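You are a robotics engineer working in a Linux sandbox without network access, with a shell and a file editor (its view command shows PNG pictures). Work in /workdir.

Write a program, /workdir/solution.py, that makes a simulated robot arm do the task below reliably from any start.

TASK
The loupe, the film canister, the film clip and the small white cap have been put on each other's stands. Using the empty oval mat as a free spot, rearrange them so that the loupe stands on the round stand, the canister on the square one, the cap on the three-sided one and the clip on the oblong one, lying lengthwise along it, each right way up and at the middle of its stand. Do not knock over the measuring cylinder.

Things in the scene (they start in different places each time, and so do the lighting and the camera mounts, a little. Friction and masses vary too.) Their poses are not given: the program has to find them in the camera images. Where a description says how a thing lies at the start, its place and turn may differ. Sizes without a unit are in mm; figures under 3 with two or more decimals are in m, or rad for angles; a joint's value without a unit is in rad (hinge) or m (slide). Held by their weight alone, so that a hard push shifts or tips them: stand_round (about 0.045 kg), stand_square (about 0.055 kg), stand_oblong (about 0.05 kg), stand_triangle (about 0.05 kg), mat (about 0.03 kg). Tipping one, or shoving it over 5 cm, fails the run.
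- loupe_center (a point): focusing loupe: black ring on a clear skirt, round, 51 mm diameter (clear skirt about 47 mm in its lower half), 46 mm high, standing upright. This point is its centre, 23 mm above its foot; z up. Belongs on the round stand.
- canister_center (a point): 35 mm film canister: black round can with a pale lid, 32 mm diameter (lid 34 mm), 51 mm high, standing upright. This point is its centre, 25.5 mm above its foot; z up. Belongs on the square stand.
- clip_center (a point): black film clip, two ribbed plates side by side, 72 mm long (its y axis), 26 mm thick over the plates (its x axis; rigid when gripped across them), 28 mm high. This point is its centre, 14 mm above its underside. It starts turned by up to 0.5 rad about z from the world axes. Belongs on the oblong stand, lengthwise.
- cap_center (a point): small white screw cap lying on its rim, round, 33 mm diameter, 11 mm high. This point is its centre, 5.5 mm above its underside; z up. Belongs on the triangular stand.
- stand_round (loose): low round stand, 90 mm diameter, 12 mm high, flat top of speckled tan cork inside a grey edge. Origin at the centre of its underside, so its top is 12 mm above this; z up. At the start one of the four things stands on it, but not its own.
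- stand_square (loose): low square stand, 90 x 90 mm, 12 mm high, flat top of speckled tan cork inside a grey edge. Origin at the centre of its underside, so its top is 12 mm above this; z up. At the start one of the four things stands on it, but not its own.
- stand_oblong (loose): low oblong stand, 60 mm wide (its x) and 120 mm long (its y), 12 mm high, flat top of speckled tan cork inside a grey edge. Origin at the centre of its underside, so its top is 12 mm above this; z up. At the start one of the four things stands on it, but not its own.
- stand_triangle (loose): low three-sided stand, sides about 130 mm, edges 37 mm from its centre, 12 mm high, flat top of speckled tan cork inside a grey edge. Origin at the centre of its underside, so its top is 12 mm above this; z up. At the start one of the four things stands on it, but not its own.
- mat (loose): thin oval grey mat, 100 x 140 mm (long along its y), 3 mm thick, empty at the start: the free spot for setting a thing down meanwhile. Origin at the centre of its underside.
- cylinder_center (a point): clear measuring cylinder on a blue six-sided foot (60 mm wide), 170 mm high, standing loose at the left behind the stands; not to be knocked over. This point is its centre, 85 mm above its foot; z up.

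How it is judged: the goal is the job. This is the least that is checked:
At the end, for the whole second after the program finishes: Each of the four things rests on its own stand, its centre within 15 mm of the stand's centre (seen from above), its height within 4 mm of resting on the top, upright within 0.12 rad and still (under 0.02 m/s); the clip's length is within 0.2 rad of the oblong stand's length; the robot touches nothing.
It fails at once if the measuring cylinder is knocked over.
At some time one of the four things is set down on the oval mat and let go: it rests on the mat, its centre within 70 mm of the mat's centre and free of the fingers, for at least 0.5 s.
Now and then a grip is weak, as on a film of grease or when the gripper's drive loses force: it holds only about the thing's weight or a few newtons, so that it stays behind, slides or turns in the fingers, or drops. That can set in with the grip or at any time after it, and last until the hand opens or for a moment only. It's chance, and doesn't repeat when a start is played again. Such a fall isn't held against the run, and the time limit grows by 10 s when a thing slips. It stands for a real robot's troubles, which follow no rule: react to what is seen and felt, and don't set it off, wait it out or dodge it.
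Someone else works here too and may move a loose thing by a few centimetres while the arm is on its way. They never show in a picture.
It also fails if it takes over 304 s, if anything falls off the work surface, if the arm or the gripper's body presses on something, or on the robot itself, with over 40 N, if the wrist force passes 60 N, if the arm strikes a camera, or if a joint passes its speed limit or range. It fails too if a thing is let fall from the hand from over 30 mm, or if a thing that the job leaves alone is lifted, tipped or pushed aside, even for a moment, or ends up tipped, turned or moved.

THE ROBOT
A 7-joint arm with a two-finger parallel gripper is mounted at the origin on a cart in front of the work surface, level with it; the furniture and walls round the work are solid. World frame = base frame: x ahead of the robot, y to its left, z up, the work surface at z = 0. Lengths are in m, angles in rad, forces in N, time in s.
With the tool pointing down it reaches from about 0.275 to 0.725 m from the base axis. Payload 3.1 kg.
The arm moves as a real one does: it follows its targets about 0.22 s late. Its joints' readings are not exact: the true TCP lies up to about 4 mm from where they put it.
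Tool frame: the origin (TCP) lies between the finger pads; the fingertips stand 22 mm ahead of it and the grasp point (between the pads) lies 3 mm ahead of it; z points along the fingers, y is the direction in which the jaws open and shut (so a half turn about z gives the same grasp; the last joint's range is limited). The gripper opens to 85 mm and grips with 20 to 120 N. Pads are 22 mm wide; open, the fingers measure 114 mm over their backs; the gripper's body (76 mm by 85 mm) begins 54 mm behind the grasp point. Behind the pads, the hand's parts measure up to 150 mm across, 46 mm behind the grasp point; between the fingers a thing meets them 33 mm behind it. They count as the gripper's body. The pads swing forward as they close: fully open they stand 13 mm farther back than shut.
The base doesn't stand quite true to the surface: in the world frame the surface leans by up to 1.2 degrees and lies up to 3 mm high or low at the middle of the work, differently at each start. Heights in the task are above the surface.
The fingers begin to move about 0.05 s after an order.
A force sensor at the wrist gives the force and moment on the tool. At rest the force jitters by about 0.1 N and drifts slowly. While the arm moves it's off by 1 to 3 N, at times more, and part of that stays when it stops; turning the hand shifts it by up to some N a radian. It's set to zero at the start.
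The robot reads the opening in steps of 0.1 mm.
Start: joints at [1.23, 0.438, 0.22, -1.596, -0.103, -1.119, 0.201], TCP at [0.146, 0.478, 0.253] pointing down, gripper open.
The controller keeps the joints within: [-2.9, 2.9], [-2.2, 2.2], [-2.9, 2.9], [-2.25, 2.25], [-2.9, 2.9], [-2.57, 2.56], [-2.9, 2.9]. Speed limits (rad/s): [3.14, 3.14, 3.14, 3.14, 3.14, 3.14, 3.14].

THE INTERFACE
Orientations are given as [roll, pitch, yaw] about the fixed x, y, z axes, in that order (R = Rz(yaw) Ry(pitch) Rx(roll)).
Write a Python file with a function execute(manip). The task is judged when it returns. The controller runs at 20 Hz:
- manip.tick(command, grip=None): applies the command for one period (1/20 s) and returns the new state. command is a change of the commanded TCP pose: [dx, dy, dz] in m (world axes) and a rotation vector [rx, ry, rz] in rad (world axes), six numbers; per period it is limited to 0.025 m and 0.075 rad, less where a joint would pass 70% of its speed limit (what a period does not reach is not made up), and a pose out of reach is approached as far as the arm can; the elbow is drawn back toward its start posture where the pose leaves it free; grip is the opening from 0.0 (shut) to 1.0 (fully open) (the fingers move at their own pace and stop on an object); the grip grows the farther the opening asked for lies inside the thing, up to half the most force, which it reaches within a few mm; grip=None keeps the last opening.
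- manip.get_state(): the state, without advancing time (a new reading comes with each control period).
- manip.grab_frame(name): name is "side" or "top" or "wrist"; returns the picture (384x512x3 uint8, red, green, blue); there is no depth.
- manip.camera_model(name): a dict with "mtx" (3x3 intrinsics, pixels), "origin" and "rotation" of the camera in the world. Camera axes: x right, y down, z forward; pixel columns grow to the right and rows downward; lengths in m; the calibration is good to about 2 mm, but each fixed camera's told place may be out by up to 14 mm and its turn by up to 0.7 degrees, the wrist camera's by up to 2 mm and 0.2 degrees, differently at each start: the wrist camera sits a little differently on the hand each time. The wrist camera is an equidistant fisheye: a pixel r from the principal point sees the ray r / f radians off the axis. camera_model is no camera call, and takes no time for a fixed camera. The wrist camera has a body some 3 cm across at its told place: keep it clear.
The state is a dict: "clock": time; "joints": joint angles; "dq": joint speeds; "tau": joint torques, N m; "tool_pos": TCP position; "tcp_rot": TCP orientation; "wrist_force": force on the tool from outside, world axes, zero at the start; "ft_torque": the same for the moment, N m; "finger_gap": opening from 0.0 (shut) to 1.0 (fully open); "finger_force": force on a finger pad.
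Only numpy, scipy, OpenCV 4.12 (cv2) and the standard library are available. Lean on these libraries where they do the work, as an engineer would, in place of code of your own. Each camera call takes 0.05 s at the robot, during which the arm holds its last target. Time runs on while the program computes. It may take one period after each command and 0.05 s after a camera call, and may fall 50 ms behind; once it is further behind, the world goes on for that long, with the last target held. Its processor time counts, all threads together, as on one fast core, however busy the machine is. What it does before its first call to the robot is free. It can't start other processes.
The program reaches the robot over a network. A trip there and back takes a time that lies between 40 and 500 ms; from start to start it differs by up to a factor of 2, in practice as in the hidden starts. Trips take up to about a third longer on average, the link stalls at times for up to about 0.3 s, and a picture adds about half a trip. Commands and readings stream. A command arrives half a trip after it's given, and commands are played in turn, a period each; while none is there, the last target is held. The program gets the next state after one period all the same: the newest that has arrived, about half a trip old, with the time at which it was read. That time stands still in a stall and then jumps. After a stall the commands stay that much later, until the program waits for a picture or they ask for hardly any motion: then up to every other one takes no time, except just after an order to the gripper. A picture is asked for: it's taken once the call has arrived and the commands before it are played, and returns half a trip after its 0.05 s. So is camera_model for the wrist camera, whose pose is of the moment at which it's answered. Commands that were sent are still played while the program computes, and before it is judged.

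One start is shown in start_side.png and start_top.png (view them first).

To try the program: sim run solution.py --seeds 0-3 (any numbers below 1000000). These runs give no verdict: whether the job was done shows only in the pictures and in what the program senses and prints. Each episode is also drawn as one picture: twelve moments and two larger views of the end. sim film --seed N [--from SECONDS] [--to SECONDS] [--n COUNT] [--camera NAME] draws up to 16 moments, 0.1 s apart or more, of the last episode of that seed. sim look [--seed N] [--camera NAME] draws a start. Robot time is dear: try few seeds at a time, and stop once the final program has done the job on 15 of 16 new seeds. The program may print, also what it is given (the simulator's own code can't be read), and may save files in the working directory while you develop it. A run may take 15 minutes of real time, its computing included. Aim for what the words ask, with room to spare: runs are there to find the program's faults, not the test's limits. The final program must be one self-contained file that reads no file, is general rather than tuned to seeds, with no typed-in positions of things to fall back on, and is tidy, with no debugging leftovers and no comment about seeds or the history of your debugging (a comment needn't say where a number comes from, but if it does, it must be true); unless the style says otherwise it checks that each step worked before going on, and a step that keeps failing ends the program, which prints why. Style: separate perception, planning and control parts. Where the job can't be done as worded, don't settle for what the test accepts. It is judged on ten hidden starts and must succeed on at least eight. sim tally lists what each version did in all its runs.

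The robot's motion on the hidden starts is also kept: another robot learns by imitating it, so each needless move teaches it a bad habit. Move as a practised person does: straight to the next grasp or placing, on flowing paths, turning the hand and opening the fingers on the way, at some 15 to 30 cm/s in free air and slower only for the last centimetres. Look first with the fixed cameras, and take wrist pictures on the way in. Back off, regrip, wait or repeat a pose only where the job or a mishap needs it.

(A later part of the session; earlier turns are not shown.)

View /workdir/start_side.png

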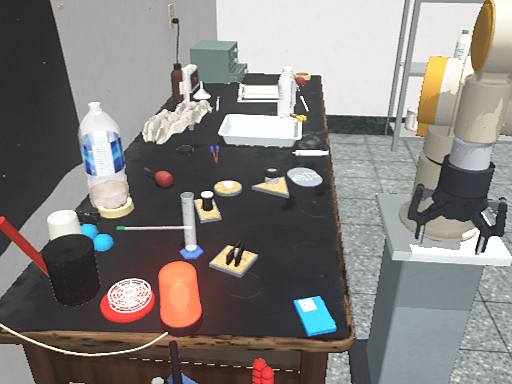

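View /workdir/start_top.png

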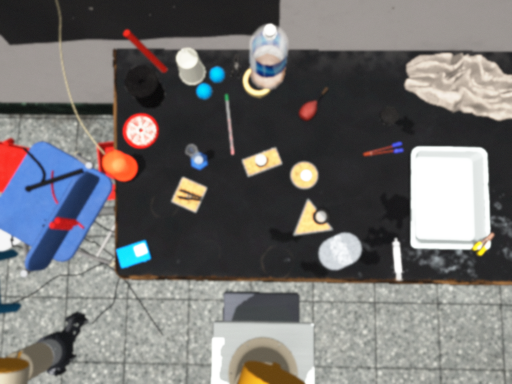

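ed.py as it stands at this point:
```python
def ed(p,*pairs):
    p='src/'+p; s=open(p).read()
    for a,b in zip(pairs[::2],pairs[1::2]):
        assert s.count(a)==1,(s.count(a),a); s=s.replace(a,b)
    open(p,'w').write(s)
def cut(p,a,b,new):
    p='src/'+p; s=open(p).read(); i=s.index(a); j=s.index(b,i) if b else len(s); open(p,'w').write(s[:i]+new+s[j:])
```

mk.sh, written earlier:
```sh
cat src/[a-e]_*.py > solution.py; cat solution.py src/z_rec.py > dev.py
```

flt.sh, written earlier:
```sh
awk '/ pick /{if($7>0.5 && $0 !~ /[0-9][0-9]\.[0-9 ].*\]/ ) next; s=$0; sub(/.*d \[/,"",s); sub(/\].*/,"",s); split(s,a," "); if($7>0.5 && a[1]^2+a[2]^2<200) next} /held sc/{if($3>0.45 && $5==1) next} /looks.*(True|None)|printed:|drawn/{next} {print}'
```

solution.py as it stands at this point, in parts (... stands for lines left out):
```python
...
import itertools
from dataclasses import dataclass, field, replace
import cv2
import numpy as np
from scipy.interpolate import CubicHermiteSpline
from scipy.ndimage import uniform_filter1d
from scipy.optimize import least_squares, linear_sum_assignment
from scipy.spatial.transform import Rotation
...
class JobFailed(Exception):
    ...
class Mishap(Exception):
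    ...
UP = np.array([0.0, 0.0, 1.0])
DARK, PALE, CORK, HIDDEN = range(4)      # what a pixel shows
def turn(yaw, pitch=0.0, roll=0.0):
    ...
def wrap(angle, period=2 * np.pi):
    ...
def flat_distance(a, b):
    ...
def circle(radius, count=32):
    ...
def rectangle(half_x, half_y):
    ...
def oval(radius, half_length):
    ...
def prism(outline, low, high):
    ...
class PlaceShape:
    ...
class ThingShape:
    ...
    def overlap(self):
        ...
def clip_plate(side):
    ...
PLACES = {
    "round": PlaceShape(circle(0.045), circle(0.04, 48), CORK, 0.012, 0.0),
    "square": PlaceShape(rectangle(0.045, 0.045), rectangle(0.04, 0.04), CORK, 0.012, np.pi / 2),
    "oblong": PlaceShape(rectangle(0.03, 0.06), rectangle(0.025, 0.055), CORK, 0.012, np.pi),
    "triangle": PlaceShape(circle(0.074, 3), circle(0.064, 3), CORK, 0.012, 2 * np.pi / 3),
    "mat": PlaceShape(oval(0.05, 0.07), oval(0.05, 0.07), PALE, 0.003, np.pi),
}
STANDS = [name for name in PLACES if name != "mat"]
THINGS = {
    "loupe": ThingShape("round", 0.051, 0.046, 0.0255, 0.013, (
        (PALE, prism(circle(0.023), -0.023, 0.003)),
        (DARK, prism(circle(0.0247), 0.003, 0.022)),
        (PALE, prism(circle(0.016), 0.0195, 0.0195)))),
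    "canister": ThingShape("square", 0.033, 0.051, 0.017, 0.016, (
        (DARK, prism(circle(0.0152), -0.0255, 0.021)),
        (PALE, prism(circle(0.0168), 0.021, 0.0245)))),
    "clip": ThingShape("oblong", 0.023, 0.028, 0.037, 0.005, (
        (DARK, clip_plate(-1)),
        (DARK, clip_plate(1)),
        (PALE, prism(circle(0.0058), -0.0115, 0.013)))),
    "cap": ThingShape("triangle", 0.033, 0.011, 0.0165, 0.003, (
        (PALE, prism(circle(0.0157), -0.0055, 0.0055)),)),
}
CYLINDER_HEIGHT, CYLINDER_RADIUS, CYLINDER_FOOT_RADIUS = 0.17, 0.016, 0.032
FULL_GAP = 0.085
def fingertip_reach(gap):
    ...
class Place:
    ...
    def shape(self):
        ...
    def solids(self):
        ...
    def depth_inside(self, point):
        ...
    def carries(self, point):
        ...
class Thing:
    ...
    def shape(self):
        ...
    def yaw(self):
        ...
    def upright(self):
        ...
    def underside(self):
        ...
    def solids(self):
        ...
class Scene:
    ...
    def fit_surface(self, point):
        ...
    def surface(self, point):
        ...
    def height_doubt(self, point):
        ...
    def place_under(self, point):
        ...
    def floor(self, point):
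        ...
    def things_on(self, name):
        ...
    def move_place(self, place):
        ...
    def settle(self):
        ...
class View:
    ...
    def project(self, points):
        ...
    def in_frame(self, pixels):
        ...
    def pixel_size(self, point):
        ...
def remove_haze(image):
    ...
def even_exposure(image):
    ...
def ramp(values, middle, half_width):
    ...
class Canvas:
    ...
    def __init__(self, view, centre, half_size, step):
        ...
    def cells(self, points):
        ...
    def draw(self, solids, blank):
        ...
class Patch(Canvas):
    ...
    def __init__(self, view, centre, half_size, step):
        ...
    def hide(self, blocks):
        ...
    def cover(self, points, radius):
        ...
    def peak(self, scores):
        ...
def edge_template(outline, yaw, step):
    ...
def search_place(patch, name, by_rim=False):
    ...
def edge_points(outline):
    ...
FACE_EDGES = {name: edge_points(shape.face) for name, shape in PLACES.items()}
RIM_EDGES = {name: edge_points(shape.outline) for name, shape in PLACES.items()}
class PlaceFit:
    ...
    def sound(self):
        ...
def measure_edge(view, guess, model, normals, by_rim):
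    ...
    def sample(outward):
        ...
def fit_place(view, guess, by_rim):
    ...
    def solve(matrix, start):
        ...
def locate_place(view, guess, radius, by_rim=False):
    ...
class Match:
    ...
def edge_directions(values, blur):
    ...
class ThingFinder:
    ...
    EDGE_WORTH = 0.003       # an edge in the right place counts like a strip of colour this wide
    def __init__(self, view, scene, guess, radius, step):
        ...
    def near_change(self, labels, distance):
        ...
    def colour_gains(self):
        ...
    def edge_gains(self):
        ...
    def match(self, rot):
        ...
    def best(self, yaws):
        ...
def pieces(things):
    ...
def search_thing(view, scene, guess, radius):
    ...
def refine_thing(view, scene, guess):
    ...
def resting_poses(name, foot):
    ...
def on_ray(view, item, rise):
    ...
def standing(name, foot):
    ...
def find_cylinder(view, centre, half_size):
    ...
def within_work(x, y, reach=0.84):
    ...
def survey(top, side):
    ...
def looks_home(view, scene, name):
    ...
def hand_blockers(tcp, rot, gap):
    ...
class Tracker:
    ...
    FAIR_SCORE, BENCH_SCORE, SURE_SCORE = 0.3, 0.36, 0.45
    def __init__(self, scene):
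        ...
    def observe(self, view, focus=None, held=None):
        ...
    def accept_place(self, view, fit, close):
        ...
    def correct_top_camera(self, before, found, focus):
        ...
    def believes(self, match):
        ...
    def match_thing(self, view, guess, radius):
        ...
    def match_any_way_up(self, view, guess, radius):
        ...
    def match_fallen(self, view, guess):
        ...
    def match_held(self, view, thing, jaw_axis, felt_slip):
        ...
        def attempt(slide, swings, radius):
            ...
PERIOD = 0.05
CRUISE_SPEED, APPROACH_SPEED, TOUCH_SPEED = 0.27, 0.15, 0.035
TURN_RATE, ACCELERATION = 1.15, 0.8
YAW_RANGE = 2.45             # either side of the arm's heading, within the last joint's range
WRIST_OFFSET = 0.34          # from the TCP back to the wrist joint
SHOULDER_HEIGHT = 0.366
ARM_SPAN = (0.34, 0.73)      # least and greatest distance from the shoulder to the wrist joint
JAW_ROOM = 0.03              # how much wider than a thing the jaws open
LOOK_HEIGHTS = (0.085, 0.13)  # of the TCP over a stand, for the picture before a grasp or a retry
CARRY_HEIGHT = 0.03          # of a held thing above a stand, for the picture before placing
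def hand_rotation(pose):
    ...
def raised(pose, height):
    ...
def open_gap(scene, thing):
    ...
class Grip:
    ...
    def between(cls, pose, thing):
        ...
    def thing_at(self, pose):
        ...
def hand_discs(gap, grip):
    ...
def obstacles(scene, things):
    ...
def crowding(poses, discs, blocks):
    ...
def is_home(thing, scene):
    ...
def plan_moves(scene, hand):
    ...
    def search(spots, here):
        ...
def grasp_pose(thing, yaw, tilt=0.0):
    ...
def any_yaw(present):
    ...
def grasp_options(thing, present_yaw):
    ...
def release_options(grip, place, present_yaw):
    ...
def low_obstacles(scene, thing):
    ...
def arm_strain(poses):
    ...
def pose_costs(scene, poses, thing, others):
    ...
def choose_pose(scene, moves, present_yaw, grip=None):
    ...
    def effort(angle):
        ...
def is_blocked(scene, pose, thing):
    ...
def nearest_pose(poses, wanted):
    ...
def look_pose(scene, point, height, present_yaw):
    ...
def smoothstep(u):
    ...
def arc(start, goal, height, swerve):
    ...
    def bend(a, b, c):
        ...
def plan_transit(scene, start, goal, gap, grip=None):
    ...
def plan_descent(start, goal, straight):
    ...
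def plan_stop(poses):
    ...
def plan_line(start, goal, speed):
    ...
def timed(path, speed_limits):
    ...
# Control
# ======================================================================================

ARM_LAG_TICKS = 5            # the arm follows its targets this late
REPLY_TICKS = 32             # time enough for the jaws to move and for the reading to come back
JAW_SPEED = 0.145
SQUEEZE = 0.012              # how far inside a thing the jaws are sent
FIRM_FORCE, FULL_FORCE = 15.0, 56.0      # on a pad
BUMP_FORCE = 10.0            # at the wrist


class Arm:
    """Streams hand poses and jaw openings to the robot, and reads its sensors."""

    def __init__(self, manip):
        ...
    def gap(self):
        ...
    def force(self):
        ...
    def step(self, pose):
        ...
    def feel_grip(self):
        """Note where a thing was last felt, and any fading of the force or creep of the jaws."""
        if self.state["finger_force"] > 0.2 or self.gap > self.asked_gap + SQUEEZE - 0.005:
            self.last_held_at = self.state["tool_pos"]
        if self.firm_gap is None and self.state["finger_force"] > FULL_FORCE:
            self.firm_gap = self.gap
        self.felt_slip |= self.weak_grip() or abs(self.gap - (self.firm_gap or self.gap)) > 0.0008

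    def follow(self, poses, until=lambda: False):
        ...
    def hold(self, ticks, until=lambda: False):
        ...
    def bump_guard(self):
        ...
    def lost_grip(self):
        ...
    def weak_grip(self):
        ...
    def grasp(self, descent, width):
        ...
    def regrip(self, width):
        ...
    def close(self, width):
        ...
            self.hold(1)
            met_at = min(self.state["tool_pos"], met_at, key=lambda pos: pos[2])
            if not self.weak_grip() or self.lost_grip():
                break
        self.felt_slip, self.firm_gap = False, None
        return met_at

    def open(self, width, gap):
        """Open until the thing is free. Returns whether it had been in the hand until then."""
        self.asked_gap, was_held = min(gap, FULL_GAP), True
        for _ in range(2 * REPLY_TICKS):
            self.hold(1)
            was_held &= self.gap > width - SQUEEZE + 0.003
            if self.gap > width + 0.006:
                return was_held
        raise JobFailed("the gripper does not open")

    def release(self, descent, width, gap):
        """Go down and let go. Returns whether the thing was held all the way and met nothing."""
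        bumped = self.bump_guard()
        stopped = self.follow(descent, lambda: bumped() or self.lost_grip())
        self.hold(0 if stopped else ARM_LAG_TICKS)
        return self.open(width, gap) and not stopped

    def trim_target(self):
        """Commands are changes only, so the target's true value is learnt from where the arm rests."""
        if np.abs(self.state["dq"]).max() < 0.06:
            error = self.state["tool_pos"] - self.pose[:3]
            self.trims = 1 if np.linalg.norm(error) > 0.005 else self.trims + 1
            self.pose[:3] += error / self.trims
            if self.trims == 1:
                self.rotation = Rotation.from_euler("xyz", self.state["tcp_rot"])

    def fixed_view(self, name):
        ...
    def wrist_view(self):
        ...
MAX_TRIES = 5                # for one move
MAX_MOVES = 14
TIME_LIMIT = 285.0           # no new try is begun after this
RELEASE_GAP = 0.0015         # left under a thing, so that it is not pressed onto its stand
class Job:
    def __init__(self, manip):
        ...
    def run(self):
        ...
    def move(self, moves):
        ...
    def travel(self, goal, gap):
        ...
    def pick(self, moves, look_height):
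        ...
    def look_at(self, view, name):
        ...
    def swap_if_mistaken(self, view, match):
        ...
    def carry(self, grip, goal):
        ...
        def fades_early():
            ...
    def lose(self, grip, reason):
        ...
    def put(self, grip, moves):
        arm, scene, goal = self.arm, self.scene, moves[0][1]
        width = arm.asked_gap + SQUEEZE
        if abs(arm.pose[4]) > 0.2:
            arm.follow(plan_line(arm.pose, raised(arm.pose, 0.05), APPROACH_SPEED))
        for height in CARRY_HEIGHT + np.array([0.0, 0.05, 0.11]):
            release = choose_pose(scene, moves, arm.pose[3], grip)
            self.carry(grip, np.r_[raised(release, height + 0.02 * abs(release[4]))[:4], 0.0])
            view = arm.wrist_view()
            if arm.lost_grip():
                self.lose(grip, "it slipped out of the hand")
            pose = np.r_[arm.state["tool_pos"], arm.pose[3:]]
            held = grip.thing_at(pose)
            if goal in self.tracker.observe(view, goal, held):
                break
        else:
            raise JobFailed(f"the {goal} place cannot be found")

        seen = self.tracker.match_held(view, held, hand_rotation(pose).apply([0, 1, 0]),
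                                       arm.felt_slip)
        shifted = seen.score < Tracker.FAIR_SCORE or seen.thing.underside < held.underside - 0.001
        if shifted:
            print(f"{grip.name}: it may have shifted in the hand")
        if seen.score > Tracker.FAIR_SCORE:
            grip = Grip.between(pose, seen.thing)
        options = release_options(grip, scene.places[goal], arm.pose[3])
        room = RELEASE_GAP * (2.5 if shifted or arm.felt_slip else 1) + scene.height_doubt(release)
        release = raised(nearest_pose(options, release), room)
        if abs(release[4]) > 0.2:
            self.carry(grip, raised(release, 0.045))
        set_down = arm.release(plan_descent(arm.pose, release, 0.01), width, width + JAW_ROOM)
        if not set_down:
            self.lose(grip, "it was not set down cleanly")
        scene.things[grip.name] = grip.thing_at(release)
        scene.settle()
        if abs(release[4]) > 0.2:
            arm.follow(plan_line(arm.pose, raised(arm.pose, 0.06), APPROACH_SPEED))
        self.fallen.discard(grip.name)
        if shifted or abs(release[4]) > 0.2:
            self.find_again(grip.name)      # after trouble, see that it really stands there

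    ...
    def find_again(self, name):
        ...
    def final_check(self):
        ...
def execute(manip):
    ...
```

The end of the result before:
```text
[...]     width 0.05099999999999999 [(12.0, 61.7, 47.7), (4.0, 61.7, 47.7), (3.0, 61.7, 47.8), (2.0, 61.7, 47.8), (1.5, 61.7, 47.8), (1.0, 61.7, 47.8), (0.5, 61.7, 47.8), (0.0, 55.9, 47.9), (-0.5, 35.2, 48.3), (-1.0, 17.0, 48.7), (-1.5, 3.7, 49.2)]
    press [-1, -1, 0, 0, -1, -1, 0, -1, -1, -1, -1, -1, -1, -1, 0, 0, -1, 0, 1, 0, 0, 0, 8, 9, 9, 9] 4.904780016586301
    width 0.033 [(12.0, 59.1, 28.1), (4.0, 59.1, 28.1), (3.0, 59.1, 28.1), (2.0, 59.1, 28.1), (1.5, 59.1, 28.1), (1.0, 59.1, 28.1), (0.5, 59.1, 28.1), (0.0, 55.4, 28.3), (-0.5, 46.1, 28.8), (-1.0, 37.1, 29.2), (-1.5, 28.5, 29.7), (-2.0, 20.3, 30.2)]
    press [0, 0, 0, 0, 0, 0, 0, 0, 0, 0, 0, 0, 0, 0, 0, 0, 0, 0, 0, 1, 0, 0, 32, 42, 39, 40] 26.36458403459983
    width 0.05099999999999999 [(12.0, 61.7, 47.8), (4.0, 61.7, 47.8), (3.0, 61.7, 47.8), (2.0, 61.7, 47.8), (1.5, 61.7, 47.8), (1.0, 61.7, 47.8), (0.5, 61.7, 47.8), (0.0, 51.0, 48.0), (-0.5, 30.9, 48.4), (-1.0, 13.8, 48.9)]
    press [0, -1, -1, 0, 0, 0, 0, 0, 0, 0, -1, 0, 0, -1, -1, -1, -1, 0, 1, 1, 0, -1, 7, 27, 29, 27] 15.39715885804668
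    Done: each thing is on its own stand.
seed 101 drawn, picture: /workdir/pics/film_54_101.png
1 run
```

```bash
cd /workdir; cat > t20.py <<'E'
import glob,pickle,numpy as np,collections
exec(open('tl.py').read())
D=collections.defaultdict(list)
for p in sorted(glob.glob('d/**/run*.pkl',recursive=True)):
    try: r=pickle.load(open(p,'rb'))
    except Exception as e: continue
    L=r['log']; g=np.array([l[1] or 1 for l in L])*85; gap=np.array([l[2]['finger_gap'] for l in L])*85; F=np.array([l[2]['finger_force'] for l in L])
    idx=np.flatnonzero(np.diff(g)!=0)+1
    for a,b in zip(idx,idx[1:]):
        m=F[a:b]>56
        if m.sum()>15:
            fg=np.median(gap[a:b][m])
            tr=[(round(gap[i]-fg,1),round(F[i])) for i in range(b,min(b+25,len(F))) if 1<F[i]<50]
            D[round(g[a]+12)].append((float(fg),round(float(np.median(F[a:b][m]))),[tuple(map(float,t)) for t in set(tr)]))
for k,v in D.items():
    print(k,len(v)); print('  ',' '.join(f"{a:.1f}{c if c else ''}" for a,b,c in sorted(v)))
E
python3 t20.py; grep -n "THINGS = " -B28 -A25 src/a_head.py
```

```text
33 70
   28.0 28.0 28.0[(0.6, 44.0)] 28.1[(0.7, 44.0)] 28.2 28.2 28.2 28.2[(0.6, 44.0)] 28.2[(2.5, 6.0)] 28.3 28.3 28.3 28.3 28.3 28.3[(0.7, 44.0)] 28.3[(2.5, 5.0)] 28.3[(2.5, 7.0)] 28.3[(2.5, 7.0)] 28.4[(2.3, 7.0)] 28.5 28.5 28.5 28.5 28.5[(1.4, 24.0)] 28.7 28.7[(0.6, 44.0)] 28.9 28.9[(0.7, 23.0)] 29.7[(0.6, 42.0)] 29.9[(1.4, 14.0)] 30.2 30.7[(1.5, 21.0)] 31.4 31.5 31.5 31.5 31.5 31.5 31.5 31.5 31.5 31.5 31.5 31.5 31.5 31.5 31.5 31.5 31.5 31.5 31.5 31.5[(0.6, 27.0)] 31.5[(0.6, 27.0)] 31.5[(0.6, 28.0)] 31.5[(1.4, 5.0)] 31.5[(1.4, 5.0)] 31.5[(1.4, 5.0)] 31.5[(1.4, 5.0)] 31.5[(1.4, 5.0)] 31.6 31.6 31.6 31.6 31.6 31.6[(0.6, 27.0)] 31.6[(1.4, 5.0)] 31.6[(1.4, 5.0)] 31.6[(1.4, 5.0)] 31.6[(1.9, 9.0)] 31.7
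23 45
   18.9[(0.6, 39.0)] 19.3 19.3 19.3 19.3[(0.6, 38.0)] 19.4 19.4[(1.4, 14.0)] 19.5 19.5[(1.4, 14.0)] 19.5[(1.4, 15.0)] 19.6 19.6 19.6 19.6 19.6 19.6 19.6 19.6[(1.4, 15.0)] 19.7 19.7 19.7 19.7[(1.4, 14.0)] 19.8 19.8 19.8 19.8 19.8 19.8 19.8[(1.4, 13.0)] 19.8[(1.5, 13.0)] 20.0 20.0 20.0 20.0 20.0 20.0[(0.6, 38.0)] 20.1[(1.5, 13.0)] 20.3 20.6 20.6 20.6 20.6[(0.6, 37.0)] 20.6[(1.4, 13.0)] 20.9 21.8
51 43
   47.7 47.7 47.7 47.8 47.8[(0.6, 34.0)] 47.9 47.9 47.9 47.9 47.9[(-8.9, 7.0), (-8.9, 9.0), (-8.9, 5.0), (-8.9, 8.0), (-8.9, 1.0)] 48.0[(0.6, 34.0)] 48.2 48.2 48.3 48.3 48.3 48.3[(0.6, 33.0)] 48.3[(1.4, 4.0)] 48.4 48.4 48.4 48.4 48.4 48.4 48.4 48.4 48.5 48.5 48.5 48.5 48.5 48.5 48.5[(0.6, 30.0)] 48.5[(0.6, 33.0)] 48.5[(1.4, 3.0)] 48.5[(1.4, 4.0)] 48.5[(1.4, 4.0)] 48.5[(1.4, 6.0)] 48.6 48.6[(0.5, 29.0)] 48.7 48.7 48.7
76-class ThingShape:
77-    home: str
78-    width: float             # between the jaws
79-    height: float
80-    radius: float            # seen from above
81-    tip_height: float        # of the fingertips above its underside, when gripped
82-    parts: tuple             # (colour, corners about its centre) of its convex pieces
83-
84-    @property
85-    def overlap(self):
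86-        """How far the pads reach down its sides."""
87-        return self.height - self.tip_height
88-
89-
90-def clip_plate(side):
91-    outline = np.array([[0.0028, -0.0345], [0.006, -0.0345], [0.0135, 0.0345], [0.0087, 0.0345]])
92-    return prism(outline * [side, 1], -0.014, 0.014)
93-
94-
95-PLACES = {
96-    "round": PlaceShape(circle(0.045), circle(0.04, 48), CORK, 0.012, 0.0),
97-    "square": PlaceShape(rectangle(0.045, 0.045), rectangle(0.04, 0.04), CORK, 0.012, np.pi / 2),
98-    "oblong": PlaceShape(rectangle(0.03, 0.06), rectangle(0.025, 0.055), CORK, 0.012, np.pi),
99-    "triangle": PlaceShape(circle(0.074, 3), circle(0.064, 3), CORK, 0.012, 2 * np.pi / 3),
100-    "mat": PlaceShape(oval(0.05, 0.07), oval(0.05, 0.07), PALE, 0.003, np.pi),
101-}
102-STANDS = [name for name in PLACES if name != "mat"]
103-
104:THINGS = {
105-    "loupe": ThingShape("round", 0.051, 0.046, 0.0255, 0.013, (
106-        (PALE, prism(circle(0.023), -0.023, 0.003)),
107-        (DARK, prism(circle(0.0247), 0.003, 0.022)),
108-        (PALE, prism(circle(0.016), 0.0195, 0.0195)))),
109-    "canister": ThingShape("square", 0.033, 0.051, 0.017, 0.016, (
110-        (DARK, prism(circle(0.0152), -0.0255, 0.021)),
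111-        (PALE, prism(circle(0.0168), 0.021, 0.0245)))),
112-    "clip": ThingShape("oblong", 0.023, 0.028, 0.037, 0.005, (
113-        (DARK, clip_plate(-1)),
114-        (DARK, clip_plate(1)),
115-        (PALE, prism(circle(0.0058), -0.0115, 0.013)))),
116-    "cap": ThingShape("triangle", 0.033, 0.011, 0.0165, 0.003, (
117-        (PALE, prism(circle(0.0157), -0.0055, 0.0055)),)),
118-}
119-
120-CYLINDER_HEIGHT, CYLINDER_RADIUS, CYLINDER_FOOT_RADIUS = 0.17, 0.016, 0.032
121-FULL_GAP = 0.085
122-
123-
124-def fingertip_reach(gap):
125-    """How far the fingertips stand ahead of the TCP; they swing back on an arc as they open."""
126-    link, pivot = 0.057, 0.0055
127-    return 0.022 + np.sqrt(link ** 2 - (gap / 2 - pivot) ** 2) - np.sqrt(link ** 2 - pivot ** 2)
128-
129-
```

```bash
cd /workdir; python3 - <<'E'
from ed import *
ed('a_head.py',
"""    parts: tuple             # (colour""","""    give: float              # how far the jaws open from a firm grip to a light one
    parts: tuple             # (colour""",
"0.0255, 0.013, (","0.0255, 0.013, 0.001, (",
"0.017, 0.016, (","0.017, 0.016, 0.0009, (",
"0.037, 0.005, (","0.037, 0.005, 0.0012, (",
"0.0165, 0.003, (","0.0165, 0.003, 0.0016, (")
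cut('d_ctrl.py','    def open(self, width, gap):','    def trim_target(self):','''    def ease(self, give):
        """Hold the thing only lightly."""
        firm = self.state["finger_force"] > FULL_FORCE
        self.asked_gap = self.gap + (give if firm else -0.0008)

    def open(self, width, gap):
        """Open until the thing is free. Returns whether it had been in the hand until then."""
        empty_gap, was_held = self.asked_gap + 0.0004, True
        self.asked_gap = min(gap, FULL_GAP)
        for _ in range(2 * REPLY_TICKS):
            self.hold(1)
            was_held &= self.gap > empty_gap or self.state["finger_force"] > TOUCH_FORCE
            if self.gap > width + 0.006:
                return was_held
        raise JobFailed("the gripper does not open")

    def release(self, descent, width, give):
        """Go down and let go. Returns whether the thing was held all the way and met nothing.

        A touch is reported too late to stop for it. So the grip is eased on the way, and a thing
        that meets its stand early slides up between the pads.
        """
        bumped = self.bump_guard()
        stopped = self.follow(descent[:ARM_LAG_TICKS], lambda: bumped() or self.lost_grip())
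        if not stopped:
            self.ease(give)
            stopped = self.follow(descent[ARM_LAG_TICKS:], bumped) or self.hold(ARM_LAG_TICKS, bumped)
        return self.open(width, width + JAW_ROOM) and not stopped

''')
ed('d_ctrl.py','FIRM_FORCE, FULL_FORCE = 15.0, 56.0      # on a pad','TOUCH_FORCE, FIRM_FORCE, FULL_FORCE = 0.2, 15.0, 56.0      # on a pad',
'["finger_force"] > 0.2 or','["finger_force"] > TOUCH_FORCE or')
ed('e_job.py','width, width + JAW_ROOM)\n        if not set_down','width, THINGS[grip.name].give)\n        if not set_down')
E
sh mk.sh; grep -n "def trim_target" -B3 -A3 solution.py; cat src/z_rec.py; cat mk.sh; awk 'length>104' solution.py
```

```text
1372-            stopped = self.follow(descent[ARM_LAG_TICKS:], bumped) or self.hold(ARM_LAG_TICKS, bumped)
1373-        return self.open(width, width + JAW_ROOM) and not stopped
1374-
1375:    def trim_target(self):
1376-        """Commands are changes only, so the target's true value is learnt from where the arm rests."""
1377-        if np.abs(self.state["dq"]).max() < 0.06:
1378-            error = self.state["tool_pos"] - self.pose[:3]

import pickle, time as _t
np.set_printoptions(precision=4,suppress=True,linewidth=200)
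class Rec:
    def __init__(s,m): s.m=m; s.log=[]; s.views=[]
    def tick(s,c,g=None):
        st=s.m.tick(c,g); s.log.append((np.array(c),g,st)); return st
    def __getattr__(s,n): return getattr(s.m,n)
def _wrap(fn):
    def f(self,*a):
        v=fn(self,*a); self.manip.views.append((dict(v.__dict__),len(self.manip.log),self.pose.copy(),self.manip.get_state())); return v
    return f
Arm.fixed_view=_wrap(Arm.fixed_view); Arm.wrist_view=_wrap(Arm.wrist_view)
_ex=execute
SNAP=[]
def execute(m):
    r=Rec(m); tag='d/run_%d.pkl'%int(m.camera_model('top')['origin'][0]*1e7); print(tag)
    try: _ex(r)
    finally: pickle.dump(dict(log=r.log,views=r.views,snap=SNAP),open(tag,'wb'))
import copy
def _spy(cls,n,fmt):
    fn=getattr(cls,n)
    def f(self,*a,**k):
        pre=fmt(self,a); r=fn(self,*a,**k); pre(r); return r
    setattr(cls,n,f)
def _la(self,a):
    p0=self.scene.things[a[1]].pos.copy()
    return lambda m: print('%.1f pick %s yaw %.2f sc %.2f vis %.2f up %d d'%(self.arm.state['clock'],a[1],self.arm.pose[3],m.score,m.in_view,m.thing.upright),((m.thing.pos-p0)*1000).round(1),'lv %.1f'%(self.scene.levels[-1][2]*1000 if self.scene.levels else 99))
_spy(Job,'look_at',_la)
def _ob(self,a):
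    sc=self.scene; p0={n:p.pos.copy() for n,p in sc.places.items()}; p0['cyl']=sc.cylinder.copy(); reg=bool(sc.seen_close)
    SNAP.append(dict(origin=a[0].origin,focus=a[1] if len(a)>1 else None,held=dict(a[2].__dict__) if len(a)>2 else None,scene={**sc.__dict__,'levels':list(sc.levels),'seen_close':set(sc.seen_close),'places':[dict(p.__dict__) for p in sc.places.values()],'things':[dict(p.__dict__) for p in sc.things.values()]}))
    def post(r):
        p1={n:p.pos for n,p in sc.places.items()}; p1['cyl']=sc.cylinder
        for n in p0:
            if reg and flat_distance(p0[n],p1[n])>.014: print('     MOVED',n,((p1[n]-p0[n])*1000).round())
        if len(a)>1 and a[1] and a[1] not in r: print('     NOFOCUS',a[1])
    return post
_spy(Tracker,'observe',_ob)
_spy(Tracker,'match_held',lambda s,a:lambda m:print('     held sc %.2f up %.2f d'%(m.score,m.thing.rot[2,2]),((m.thing.pos-a[1].pos)*1000).round(1),'lv %.1f'%(s.scene.levels[-1][2]*1000)))
_spy(Tracker,'match_fallen',lambda s,a:lambda m:print('     FALLEN',m and (round(m.score,2),m.thing.upright,m.thing.pos),a[1].pos))
def _rl(s,a):
    k=len(s.manip.log); f=s.state['finger_force']; f0=s.force[2]
    def post(r):
        F=max(l[2]['wrist_force'][2] for l in s.manip.log[k:])-f0
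        if f<40 or F>4 or not r: print('     release ok %d grip %.1f N press %.1f'%(r,f,F))
    return post
_spy(Arm,'release',_rl)
_spy(Job,'final_check',lambda s,a:lambda r:print('final',{n:round(flat_distance(t.pos,s.scene.places[t.shape.home].pos)*1000,1) for n,t in s.scene.things.items()},'clip %.2f'%wrap(s.scene.things['clip'].yaw-s.scene.places['oblong'].yaw,np.pi)))
_lh=looks_home
def looks_home(v,s,n):
    r=_lh(v,s,n); print('     looks',n,'top' if v.origin[2]>1 else 'side',r); return r
cat src/[a-e]_*.py > solution.py; cat solution.py src/z_rec.py > dev.py
cat dev.py src/inj.py > inj.py
cat dev.py src/mv.py > mv.py
```

```bash
cd /workdir; cat dev.py > deep.py; cat >> deep.py <<'E'
_r2 = Arm.release
def release(self, descent, width, give):
    extra = {0.001:0.009, 0.0009:0.011}.get(give, 0.0)
    return _r2(self, plan_descent(self.pose, raised(descent[-1], -extra), 0.01), width, give)
Arm.release = release
E
sim run deep.py --seeds 206 | sh flt.sh;  sim run dev.py --seeds 217 | sh flt.sh
```

```text
seed 206: ran (71.11 s, 2.24 s of it while the program computed)
  peaks (forces smoothed over 0.04 s; joint_speed as a share of its limit): {'wrist_N': 57.59, 'joint_speed': 0.33}
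    d/run_3823348.pkl
         release ok 1 grip 59.3 N press 56.0
         release ok 0 grip 59.3 N press 67.6
    canister: it was not set down cleanly
         FALLEN (np.float64(0.81), np.True_, array([0.4742, 0.0397, 0.0317])) [0.4752 0.038  0.0317]
         release ok 1 grip 61.8 N press 33.6
         release ok 1 grip 61.7 N press 34.8
    final {'clip': 0.0, 'canister': 1.8, 'cap': 0.0, 'loupe': 0.0} clip -0.00
    Done: each thing is on its own stand.
1 run
seed 217: ran (58.12 s, 1.6 s of it while the program computed)
  peaks (forces smoothed over 0.04 s; joint_speed as a share of its limit): {'wrist_N': 10.28, 'joint_speed': 0.35}
    d/run_4238595.pkl
    5.7 pick canister yaw 2.50 sc 0.80 vis 1.00 up 1 d [ -3.3 -22.   -3.3] lv -3.6
    final {'clip': 0.0, 'loupe': 0.0, 'cap': 1.8, 'canister': 0.0} clip -0.00
    Done: each thing is on its own stand.
1 run
```

```bash
cd /workdir; cat > t21.py <<'E'
import pickle,sys,numpy as np
L=pickle.load(open(sys.argv[1],'rb'))['log']
F=np.array([l[2]['wrist_force'][2] for l in L]); last=-99
for i in np.flatnonzero(F>20):
    if i-last>40:
        for j in range(i-18,i+10):
            c,g,s=L[j]; print(j,'%.2f dz %.1f ask %.1f gap %.1f ff %.1f z %.1f'%(s['clock'],c[2]*1e3,g*85,s['finger_gap']*85,s['finger_force'],s['tool_pos'][2]*1e3),s['wrist_force'].round())
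        print()
    last=i
E
python3 t21.py d/run_3823348.pkl | sed -n 1,88p; grep -n "_SPEED = \|_SPEED," src/c_plan.py | head
```

```text
163 12.63 dz -4.1 ask 32.5 gap 31.6 ff 59.3 z 71.8 [-0.  0. -0.]
164 12.68 dz -3.2 ask 32.5 gap 31.6 ff 59.3 z 71.8 [ 0. -0. -0.]
165 12.76 dz -2.5 ask 32.5 gap 31.6 ff 59.3 z 71.8 [ 0.  0. -0.]
166 12.81 dz -2.0 ask 32.5 gap 31.6 ff 59.3 z 71.8 [ 0.  0. -1.]
167 12.86 dz -1.5 ask 32.5 gap 31.6 ff 59.3 z 71.8 [ 0. -0. -0.]
168 12.88 dz -0.9 ask 32.5 gap 31.6 ff 59.3 z 71.8 [ 0.  0. -0.]
169 12.91 dz -0.3 ask 32.5 gap 31.6 ff 59.3 z 71.8 [ 0.  0. -0.]
170 12.96 dz 0.0 ask 32.5 gap 31.6 ff 59.3 z 71.8 [ 0.  0. -0.]
171 13.01 dz 0.0 ask 32.5 gap 31.6 ff 59.3 z 71.8 [ 0.  0. -1.]
172 13.06 dz 0.0 ask 32.5 gap 31.6 ff 59.3 z 71.5 [-0.  0. -0.]
173 13.12 dz 0.0 ask 32.5 gap 31.6 ff 59.3 z 70.4 [0. 0. 0.]
174 13.18 dz 0.0 ask 32.5 gap 31.6 ff 59.3 z 68.2 [ 0. -1.  0.]
175 13.22 dz 0.0 ask 63.0 gap 32.5 ff 28.9 z 64.8 [1. 0. 1.]
176 13.35 dz 0.0 ask 63.0 gap 32.7 ff 28.6 z 52.5 [ 0.  0. -0.]
177 13.40 dz 0.0 ask 63.0 gap 32.7 ff 28.6 z 47.7 [ 0.  0. -1.]
178 13.46 dz 0.0 ask 63.0 gap 32.7 ff 28.6 z 43.0 [ 0.  1. -0.]
179 13.51 dz 0.0 ask 63.0 gap 32.7 ff 28.6 z 39.8 [ 1.  1. -1.]
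180 13.56 dz 0.0 ask 63.0 gap 32.7 ff 28.6 z 37.3 [ 1.  1. -1.]
181 13.61 dz 0.0 ask 63.0 gap 32.7 ff 29.1 z 36.7 [-3.  4. 20.]
182 13.62 dz 0.0 ask 63.0 gap 32.7 ff 29.3 z 36.6 [-5.  6. 26.]
183 13.68 dz 0.0 ask 63.0 gap 32.7 ff 29.6 z 36.4 [-8.  9. 40.]
184 13.72 dz 0.0 ask 63.0 gap 32.7 ff 29.8 z 36.3 [-10.  11.  46.]
185 13.78 dz 0.0 ask 63.0 gap 32.7 ff 30.1 z 36.2 [-11.  12.  51.]
186 13.81 dz 0.0 ask 63.0 gap 32.7 ff 30.4 z 36.1 [-11.  13.  53.]
187 13.86 dz 0.0 ask 63.0 gap 32.7 ff 30.8 z 36.1 [-12.  14.  56.]
188 13.91 dz 0.0 ask 63.0 gap 36.2 ff 0.0 z 34.7 [ 0. -1.  3.]
189 13.96 dz 0.0 ask 63.0 gap 43.3 ff 0.0 z 31.3 [-2.  0. -2.]
190 13.98 dz 0.3 ask 63.0 gap 47.1 ff 0.0 z 30.9 [-2.  0. -1.]

494 33.26 dz -5.9 ask 32.4 gap 31.5 ff 59.3 z 75.5 [ 0. -0. -0.]
495 33.31 dz -5.0 ask 32.4 gap 31.5 ff 59.3 z 75.4 [ 0. -0. -1.]
496 33.35 dz -3.9 ask 32.4 gap 31.5 ff 59.3 z 75.4 [ 0. -0. -0.]
497 33.40 dz -3.0 ask 32.4 gap 31.5 ff 59.3 z 75.4 [ 0. -0. -0.]
498 33.45 dz -2.4 ask 32.4 gap 31.5 ff 59.3 z 75.4 [ 0. -0. -0.]
499 33.49 dz -1.9 ask 32.4 gap 31.5 ff 59.3 z 75.4 [ 0. -0. -0.]
500 33.53 dz -1.5 ask 32.4 gap 31.5 ff 59.3 z 75.4 [ 0. -0. -0.]
501 33.58 dz -0.9 ask 32.4 gap 31.5 ff 59.3 z 75.4 [ 0. -0. -0.]
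502 33.63 dz -0.3 ask 32.4 gap 31.5 ff 59.3 z 75.4 [ 0. -0. -1.]
503 33.67 dz 0.0 ask 32.4 gap 31.5 ff 59.3 z 75.3 [ 0.  0. -0.]
504 33.71 dz 0.0 ask 32.4 gap 31.5 ff 59.3 z 75.1 [ 0. -0. -0.]
505 33.76 dz 0.0 ask 32.4 gap 31.5 ff 59.3 z 74.4 [0. 0. 0.]
506 33.81 dz 0.0 ask 32.4 gap 31.5 ff 59.3 z 72.7 [ 0. -0.  1.]
507 33.86 dz 0.0 ask 32.4 gap 32.4 ff 31.6 z 69.7 [ 0. -1. -0.]
508 33.92 dz 0.0 ask 63.0 gap 32.5 ff 30.8 z 64.8 [-0. -1. -0.]
509 33.97 dz 0.0 ask 63.0 gap 32.5 ff 30.8 z 60.0 [-0. -0. -0.]
510 34.02 dz 0.0 ask 63.0 gap 32.5 ff 30.8 z 55.2 [ 0. -0. -1.]
511 34.09 dz 0.0 ask 63.0 gap 32.5 ff 30.8 z 49.0 [-0.  0. -1.]
512 34.14 dz 0.0 ask 63.0 gap 32.5 ff 32.2 z 46.4 [-11.   5.  53.]
513 34.19 dz 0.0 ask 63.0 gap 32.5 ff 32.6 z 46.0 [-17.   5.  63.]
514 34.23 dz 0.0 ask 63.0 gap 32.5 ff 32.1 z 43.9 [-9.  3. 50.]
515 34.23 dz 0.0 ask 63.0 gap 32.5 ff 32.1 z 43.9 [-9.  3. 50.]
516 34.28 dz 0.0 ask 63.0 gap 32.5 ff 32.1 z 42.2 [-14.   4.  67.]
517 34.33 dz 0.0 ask 63.0 gap 32.5 ff 23.8 z 40.7 [-12.  -0.  46.]
518 34.38 dz 0.0 ask 63.0 gap 32.5 ff 11.3 z 38.7 [-6. -1. 22.]
519 34.47 dz 0.0 ask 63.0 gap 32.4 ff 0.1 z 35.8 [-0.  0. -0.]
520 34.52 dz 0.0 ask 63.0 gap 32.4 ff 0.0 z 35.5 [ 1. -0.  0.]
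521 34.57 dz 0.0 ask 63.0 gap 34.8 ff 0.0 z 35.2 [-0. -0.  0.]

689 46.02 dz -3.7 ask 49.0 gap 48.0 ff 61.8 z 63.0 [ 0.  0. -0.]
690 46.08 dz -2.9 ask 49.0 gap 48.0 ff 61.8 z 63.0 [ 0. -0. -0.]
691 46.12 dz -2.3 ask 49.0 gap 48.0 ff 61.8 z 63.0 [ 0.  0. -0.]
692 46.17 dz -1.9 ask 49.0 gap 48.0 ff 61.8 z 63.0 [ 0.  0. -0.]
693 46.25 dz -1.4 ask 49.0 gap 48.0 ff 61.8 z 63.0 [ 0. -0. -0.]
694 46.30 dz -0.8 ask 49.0 gap 48.0 ff 61.8 z 62.9 [ 0. -0. -0.]
695 46.35 dz -0.3 ask 49.0 gap 48.0 ff 61.8 z 62.4 [ 0.  0. -0.]
696 46.41 dz 0.0 ask 49.0 gap 48.0 ff 61.8 z 61.2 [-0.  0. -0.]
697 46.46 dz 0.0 ask 49.0 gap 48.0 ff 61.7 z 59.7 [ 0.  0. -0.]
698 46.51 dz 0.0 ask 49.0 gap 49.1 ff 16.4 z 57.4 [0. 0. 0.]
699 46.56 dz 0.0 ask 49.0 gap 49.1 ff 14.9 z 53.9 [-0.  0. -0.]
700 46.57 dz 0.0 ask 49.0 gap 49.1 ff 14.9 z 53.3 [0. 0. 0.]
701 46.57 dz 0.0 ask 81.0 gap 49.1 ff 14.9 z 53.3 [0. 0. 0.]
702 46.57 dz 0.0 ask 81.0 gap 49.1 ff 14.9 z 53.3 [0. 0. 0.]
703 46.61 dz 0.0 ask 81.0 gap 49.1 ff 14.8 z 49.9 [ 0.  0. -0.]
704 46.66 dz 0.0 ask 81.0 gap 49.1 ff 14.8 z 45.3 [ 0. -1. -1.]
705 46.71 dz 0.0 ask 81.0 gap 49.1 ff 14.8 z 40.8 [-0. -0. -1.]
706 46.82 dz 0.0 ask 81.0 gap 49.1 ff 14.8 z 33.5 [ 1. -0. -1.]
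707 46.87 dz 0.0 ask 81.0 gap 49.1 ff 15.6 z 32.1 [-6.  4. 25.]
708 46.92 dz 0.0 ask 81.0 gap 49.1 ff 15.8 z 31.9 [-8.  4. 33.]
709 46.99 dz 0.0 ask 81.0 gap 49.1 ff 16.2 z 30.7 [-7.  4. 33.]
710 47.04 dz 0.0 ask 81.0 gap 49.1 ff 16.4 z 30.1 [-6.  3. 33.]
711 47.09 dz 0.0 ask 81.0 gap 49.1 ff 16.3 z 29.6 [-7.  3. 33.]
712 47.15 dz 0.0 ask 81.0 gap 49.1 ff 16.4 z 29.2 [-6.  3. 33.]
713 47.20 dz 0.0 ask 81.0 gap 52.6 ff 0.0 z 28.0 [ 0. -0.  1.]
714 47.25 dz 0.0 ask 81.0 gap 59.8 ff 0.0 z 25.6 [-1.  1. -2.]
715 47.35 dz 0.3 ask 81.0 gap 73.8 ff 0.0 z 25.7 [-0. -1.  0.]
716 47.40 dz 1.3 ask 81.0 gap 80.0 ff 0.0 z 25.3 [ 0. -0. -0.]

928 60.89 dz -0.3 ask 81.0 gap 81.0 ff 0.0 z 82.2 [0. 0. 0.]
7:CRUISE_SPEED, APPROACH_SPEED, TOUCH_SPEED = 0.27, 0.15, 0.035
321:    return timed(path, np.interp(path[:, 2] - goal[2], [0.003, 0.025], [TOUCH_SPEED, APPROACH_SPEED]))
```

```bash
cd /workdir; python3 - <<'E'
from ed import *
ed('a_head.py',"0.013, 0.001, (","0.013, 0.0011, (","0.016, 0.0009, (","0.016, 0.0016, (","0.005, 0.0012, (","0.005, 0.0014, (","0.003, 0.0016, (","0.003, 0.0019, (")
E
sh mk.sh; cat dev.py > deep.py; cat >> deep.py <<'E'
_r2 = Arm.release
def release(self, descent, width, give):
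    extra = {0.0011:0.008, 0.0016:0.009, 0.0014:0.005}.get(give, 0.0)
    k=len(self.manip.log)
    r=_r2(self, plan_descent(self.pose, raised(descent[-1], -extra), 0.01), width, give)
    print('EASED',give,[round(float(l[2]['finger_force'])) for l in self.manip.log[k:]][-16:])
    return r
Arm.release = release
E
sim run deep.py --seeds 227 | grep -v "pick\|held\|looks"
```

```text
seed 227: ran (69.98 s, 2.44 s of it while the program computed)
  peaks (forces smoothed over 0.04 s; joint_speed as a share of its limit): {'wrist_N': 32.9, 'joint_speed': 0.31}
  printed:
    d/run_3921989.pkl
         release ok 1 grip 59.3 N press 34.4
    EASED 0.0016 [19, 16, 16, 16, 16, 16, 16, 16, 16, 17, 17, 17, 17, 18, 0, 0]
         release ok 1 grip 58.0 N press 28.2
    EASED 0.0014 [15, 14, 14, 14, 14, 14, 14, 15, 15, 16, 16, 16, 15, 16, 16, 0]
         release ok 1 grip 59.3 N press 31.7
    EASED 0.0016 [59, 17, 16, 16, 16, 16, 16, 16, 16, 16, 16, 17, 17, 17, 0, 0]
         release ok 1 grip 61.9 N press 32.9
    EASED 0.0011 [16, 16, 16, 16, 16, 16, 16, 16, 16, 16, 16, 16, 17, 16, 0, 0]
    EASED 0.0019 [59, 20, 19, 19, 19, 19, 19, 19, 19, 19, 19, 19, 19, 19, 0, 0]
    loupe: the grip feels weak
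         release ok 1 grip 61.8 N press 32.5
    EASED 0.0011 [15, 15, 15, 15, 15, 15, 15, 16, 16, 16, 17, 16, 17, 17, 0, 0]
    final {'clip': 0.0, 'canister': 2.3, 'cap': 0.0, 'loupe': 0.0} clip 0.00
    Done: each thing is on its own stand.
seed 227 drawn, picture: /workdir/pics/film_57_227.png
1 run
```

```bash
cd /workdir; sed -n 1,75p solution.py; grep -n -i "seed\|debug\|pickle\|open(\"\|TODO\|print(" solution.py; python3 - <<'E'
import ast,re
s=open('/workdir/solution.py').read(); t=ast.parse(s)
names=set()
for n in ast.walk(t):
    if isinstance(n,(ast.FunctionDef,ast.ClassDef)): names.add(n.name)
    if isinstance(n,ast.Name) and n.id.isupper(): names.add(n.id)
    if isinstance(n,ast.alias): names.add(n.asname or n.name)
print([n for n in names if len(re.findall(r'\b'+n+r'\b',s))<2])
E
grep -n "#" solution.py | grep -v "# ===\|# ----" | cut -c1-130
```

```text
"""Put the loupe, the canister, the clip and the cap on their own stands, by way of the mat.

Parts: the scene model, perception (pictures -> scene), planning (scene -> moves and paths),
control (paths -> robot) and the job, which ties them together. Units are m, rad, N and s.
"""
import itertools
from dataclasses import dataclass, field, replace

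import cv2
import numpy as np
from scipy.interpolate import CubicHermiteSpline
from scipy.ndimage import uniform_filter1d
from scipy.optimize import least_squares, linear_sum_assignment
from scipy.spatial.transform import Rotation

cv2.setNumThreads(1)


class JobFailed(Exception):
    """A step cannot be done, or keeps failing."""


class Mishap(Exception):
    """A step went wrong in a way that a new try may put right."""


# ======================================================================================
# Scene model
# ======================================================================================

UP = np.array([0.0, 0.0, 1.0])
DARK, PALE, CORK, HIDDEN = range(4)      # what a pixel shows


def turn(yaw, pitch=0.0, roll=0.0):
    return Rotation.from_euler("xyz", [roll, pitch, yaw]).as_matrix()


def wrap(angle, period=2 * np.pi):
    return (angle + period / 2) % period - period / 2


def flat_distance(a, b):
    return float(np.hypot(a[0] - b[0], a[1] - b[1]))


def circle(radius, count=32):
    angles = np.arange(count) * 2 * np.pi / count
    return radius * np.c_[np.cos(angles), np.sin(angles)]


def rectangle(half_x, half_y):
    return np.array([[1, 1], [-1, 1], [-1, -1], [1, -1]]) * [half_x, half_y]


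def oval(radius, half_length):
    points = circle(radius, 48) @ turn(np.pi / 48)[:2, :2].T
    points[:, 1] += np.sign(points[:, 1]) * (half_length - radius)
    return points


def prism(outline, low, high):
    return np.vstack([np.c_[outline, np.full(len(outline), z)] for z in (low, high)])


@dataclass(frozen=True)
class PlaceShape:
    outline: np.ndarray      # outer edge, anticlockwise
    face: np.ndarray         # edge of the coloured top face
    colour: int
    height: float
    symmetry: float          # smallest turn that leaves it looking the same; 0 if round


@dataclass(frozen=True)
1440:                print(f"{name}: {mishap}")
1534:                    print(f"{grip.name}: the grip feels weak")
1569:            print(f"{grip.name}: it may have shifted in the hand")
1630:            print(f"{name}: it does not look in place")
1638:        print("Done: each thing is on its own stand.")
1640:        print(f"Stopped: {failure}.")
['execute']
28:# Scene model
32:DARK, PALE, CORK, HIDDEN = range(4)      # what a pixel shows
68:    outline: np.ndarray      # outer edge, anticlockwise
69:    face: np.ndarray         # edge of the coloured top face
72:    symmetry: float          # smallest turn that leaves it looking the same; 0 if round
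78:    width: float             # between the jaws
80:    radius: float            # seen from above
81:    tip_height: float        # of the fingertips above its underside, when gripped
82:    give: float              # how far the jaws open from a firm grip to a light one
83:    parts: tuple             # (colour, corners about its centre) of its convex pieces
187:    things: dict = field(default_factory=dict)       # those that are not in the hand
189:    clutter: np.ndarray = None                       # points on whatever else lies on the bench
190:    seen_close: set = field(default_factory=set)     # the places the hand has looked down on
191:    levels: list = field(default_factory=list)       # readings (x, y, z, error) of the surface
237:# Perception
248:    blockers: tuple = ()         # convex pieces of the robot that hide the scene
274:    for channel in range(3):        # going by slopes, which the even tone of a shadow leaves alone
280:    glow = cv2.resize(glow, image.shape[1::-1]) * (1 - light * light * light)   # white stays white
337:            dark_level = dark_level + 55 * glare        # bright areas blur into their neighbours
341:        # Cork is known by its yellowness, against what overexposure can have left of that.
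382:    elif shape.colour == CORK and not patch.view.fisheye:   # from afar the rim blurs into the cork
412:    coverage: float          # share of the edge that was found
413:    firmness: float          # how well that share pins the position in its worst direction
414:    height: float            # of the top, going by its apparent size
442:    # Each edge point lies where the colour ends, at the centre of the fall in contrast there.
451:        # The cork's true edge, unlike a shadow's, has the rim, the wall and then the bench beyond it.
467:    # Shift, turn and change of size, all small, are linear in the edge points' displacements.
486:    error += 0.01 * by_rim      # the side walls add to the rim's apparent size
509:    evidence: float          # how much of the picture it explains, as an area
510:    score: float             # the same as a share of what a perfect match would explain
511:    outline: float           # how much of its edges is there, whatever the colours
512:    in_view: float           # share of the thing that nothing hides
525:    EDGE_WORTH = 0.003       # an edge in the right place counts like a strip of colour this wide
554:        if not patch.view.fisheye:      # from afar thin black parts blur into the cork and dim it
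558:        pale = np.maximum(pale, 1.2 * ramp(patch.rgb[..., 2], 225, 10) - 1)     # too bright to tell
560:        # Under gloss or glare a black part is still dimmer than the cork or mat round it.
561:        # At a place's border darkness means little, for the stands' own walls may be dark.
569:        # On the dark bench a thing shows only as a departure from the even tone round it.
574:        if self.guess.name == "canister":       # its pale label may face the camera
577:        if self.guess.name == "clip":           # its small bright spring is the surest sign of it
586:        size *= np.where(self.behind == PALE, 2.0, 1.0)     # white on the mat makes a faint edge
699:        scene.cylinder = find_cylinder(view, middle + [0, 0.25, 0], 0.26)   # the work's left half
705:    # The two cameras' errors differ, so the side view gets stand positions of its own.
769:                if name == focus and not fit.sound:     # strong light can wash the cork out
786:            # A slanting view overrules an earlier close one only if the place has clearly moved.
847:            rating = match.score - 0.3 * flat_distance(match.thing.pos, below)  # less sure far aside
874:# Planning. A hand pose is (x, y, z, yaw, tilt): the TCP, the turn about the vertical and
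875:# the lean about the jaws' axis, which is 0 for a hand that points straight down.
881:YAW_RANGE = 2.45             # either side of the arm's heading, within the last joint's range
882:WRIST_OFFSET = 0.34          # from the TCP back to the wrist joint
884:ARM_SPAN = (0.34, 0.73)      # least and greatest distance from the shoulder to the wrist joint
885:JAW_ROOM = 0.03              # how much wider than a thing the jaws open
886:LOOK_HEIGHTS = (0.085, 0.13)  # of the TCP over a stand, for the picture before a grasp or a retry
887:CARRY_HEIGHT = 0.03          # of a held thing above a stand, for the picture before placing
928:    discs = [(0, 0, -0.09, 0.048, 0.04), (0, 0, -0.19, 0.055, 0.05),                 # body, flange
929:             (0, 0, -WRIST_OFFSET, 0.09, 0.08),                                      # wrist
930:             (0.08, 0.024, -0.121, 0.025, 0.02), (0.05, 0.012, -0.13, 0.03, 0.02)]   # camera, mount
932:        discs += [(0, side * (gap / 2 + 0.006), tip - 0.01, 0.013, 0.01),            # pad
933:                  (0, side * (gap / 2 + 0.014), tip - 0.05, 0.02, 0.012),            # finger
934:                  (0, side * 0.052, -0.06, 0.024, 0.017)]                            # knuckle
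987:                    cost += 5.0         # white on the pale mat, it would be hard to find again
1088:            if thing is not scene.things.get(name):     # parked by then, at a turn yet to be chosen
1229:# Control
1232:ARM_LAG_TICKS = 5            # the arm follows its targets this late
1233:REPLY_TICKS = 32             # time enough for the jaws to move and for the reading to come back
1235:SQUEEZE = 0.012              # how far inside a thing the jaws are sent
1236:TOUCH_FORCE, FIRM_FORCE, FULL_FORCE = 0.2, 15.0, 56.0      # on a pad
1237:BUMP_FORCE = 10.0            # at the wrist
1252:        self.pose = np.r_[self.state["tool_pos"], self.state["tcp_rot"][2], 0.0]    # the target
1256:        self.felt_slip = False       # at any time since the jaws last closed
1403:# The job
1406:MAX_TRIES = 5                # for one move
1408:TIME_LIMIT = 285.0           # no new try is begun after this
1409:RELEASE_GAP = 0.0015         # left under a thing, so that it is not pressed onto its stand
1417:        self.unsure = {"cap", "canister"}       # two white discs from above, until one is seen close
1586:            self.find_again(grip.name)      # after trouble, see that it really stands there
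```

```bash
cd /workdir; sim run solution.py --seeds 300-305
```

```text
seed 300: ran (62.72 s, 1.49 s of it while the program computed)
  peaks (forces smoothed over 0.04 s; joint_speed as a share of its limit): {'wrist_N': 14.37, 'joint_speed': 0.25}
  printed:
    loupe: the grip feels weak
    canister: the grip feels weak
    Done: each thing is on its own stand.
seed 301: ran (61.63 s, 13.97 s of it while the program computed)
  peaks (forces smoothed over 0.04 s; joint_speed as a share of its limit): {'wrist_N': 15.56, 'joint_speed': 0.25}
  printed:
    canister: it is not where it was
    canister: it is not where it was
    Stopped: the canister cannot be found.
seed 302: ran (58.54 s, 1.91 s of it while the program computed)
  peaks (forces smoothed over 0.04 s; joint_speed as a share of its limit): {'wrist_N': 11.85, 'joint_speed': 0.33}
  printed:
    Done: each thing is on its own stand.
seed 303: ran (59.68 s, 1.68 s of it while the program computed)
  peaks (forces smoothed over 0.04 s; joint_speed as a share of its limit): {'wrist_N': 15.36, 'joint_speed': 0.34}
  printed:
    Done: each thing is on its own stand.
seed 304: ran (2.84 s)
  peaks (forces smoothed over 0.04 s; joint_speed as a share of its limit): {'wrist_N': 0.29, 'joint_speed': 0.0}
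  printed:
    Stopped: the fixed cameras do not show the measuring cylinder.
seed 305: ran (55.25 s, 1.82 s of it while the program computed)
  peaks (forces smoothed over 0.04 s; joint_speed as a share of its limit): {'wrist_N': 13.36, 'joint_speed': 0.33}
  printed:
    Done: each thing is on its own stand.
seed 300 drawn, picture: /workdir/pics/film_63_300.png
seed 301 drawn, picture: /workdir/pics/film_63_301.png
seed 302 drawn, picture: /workdir/pics/film_63_302.png
seed 303 drawn, picture: /workdir/pics/film_63_303.png
seed 305 drawn, picture: /workdir/pics/film_63_305.png
6 run
```

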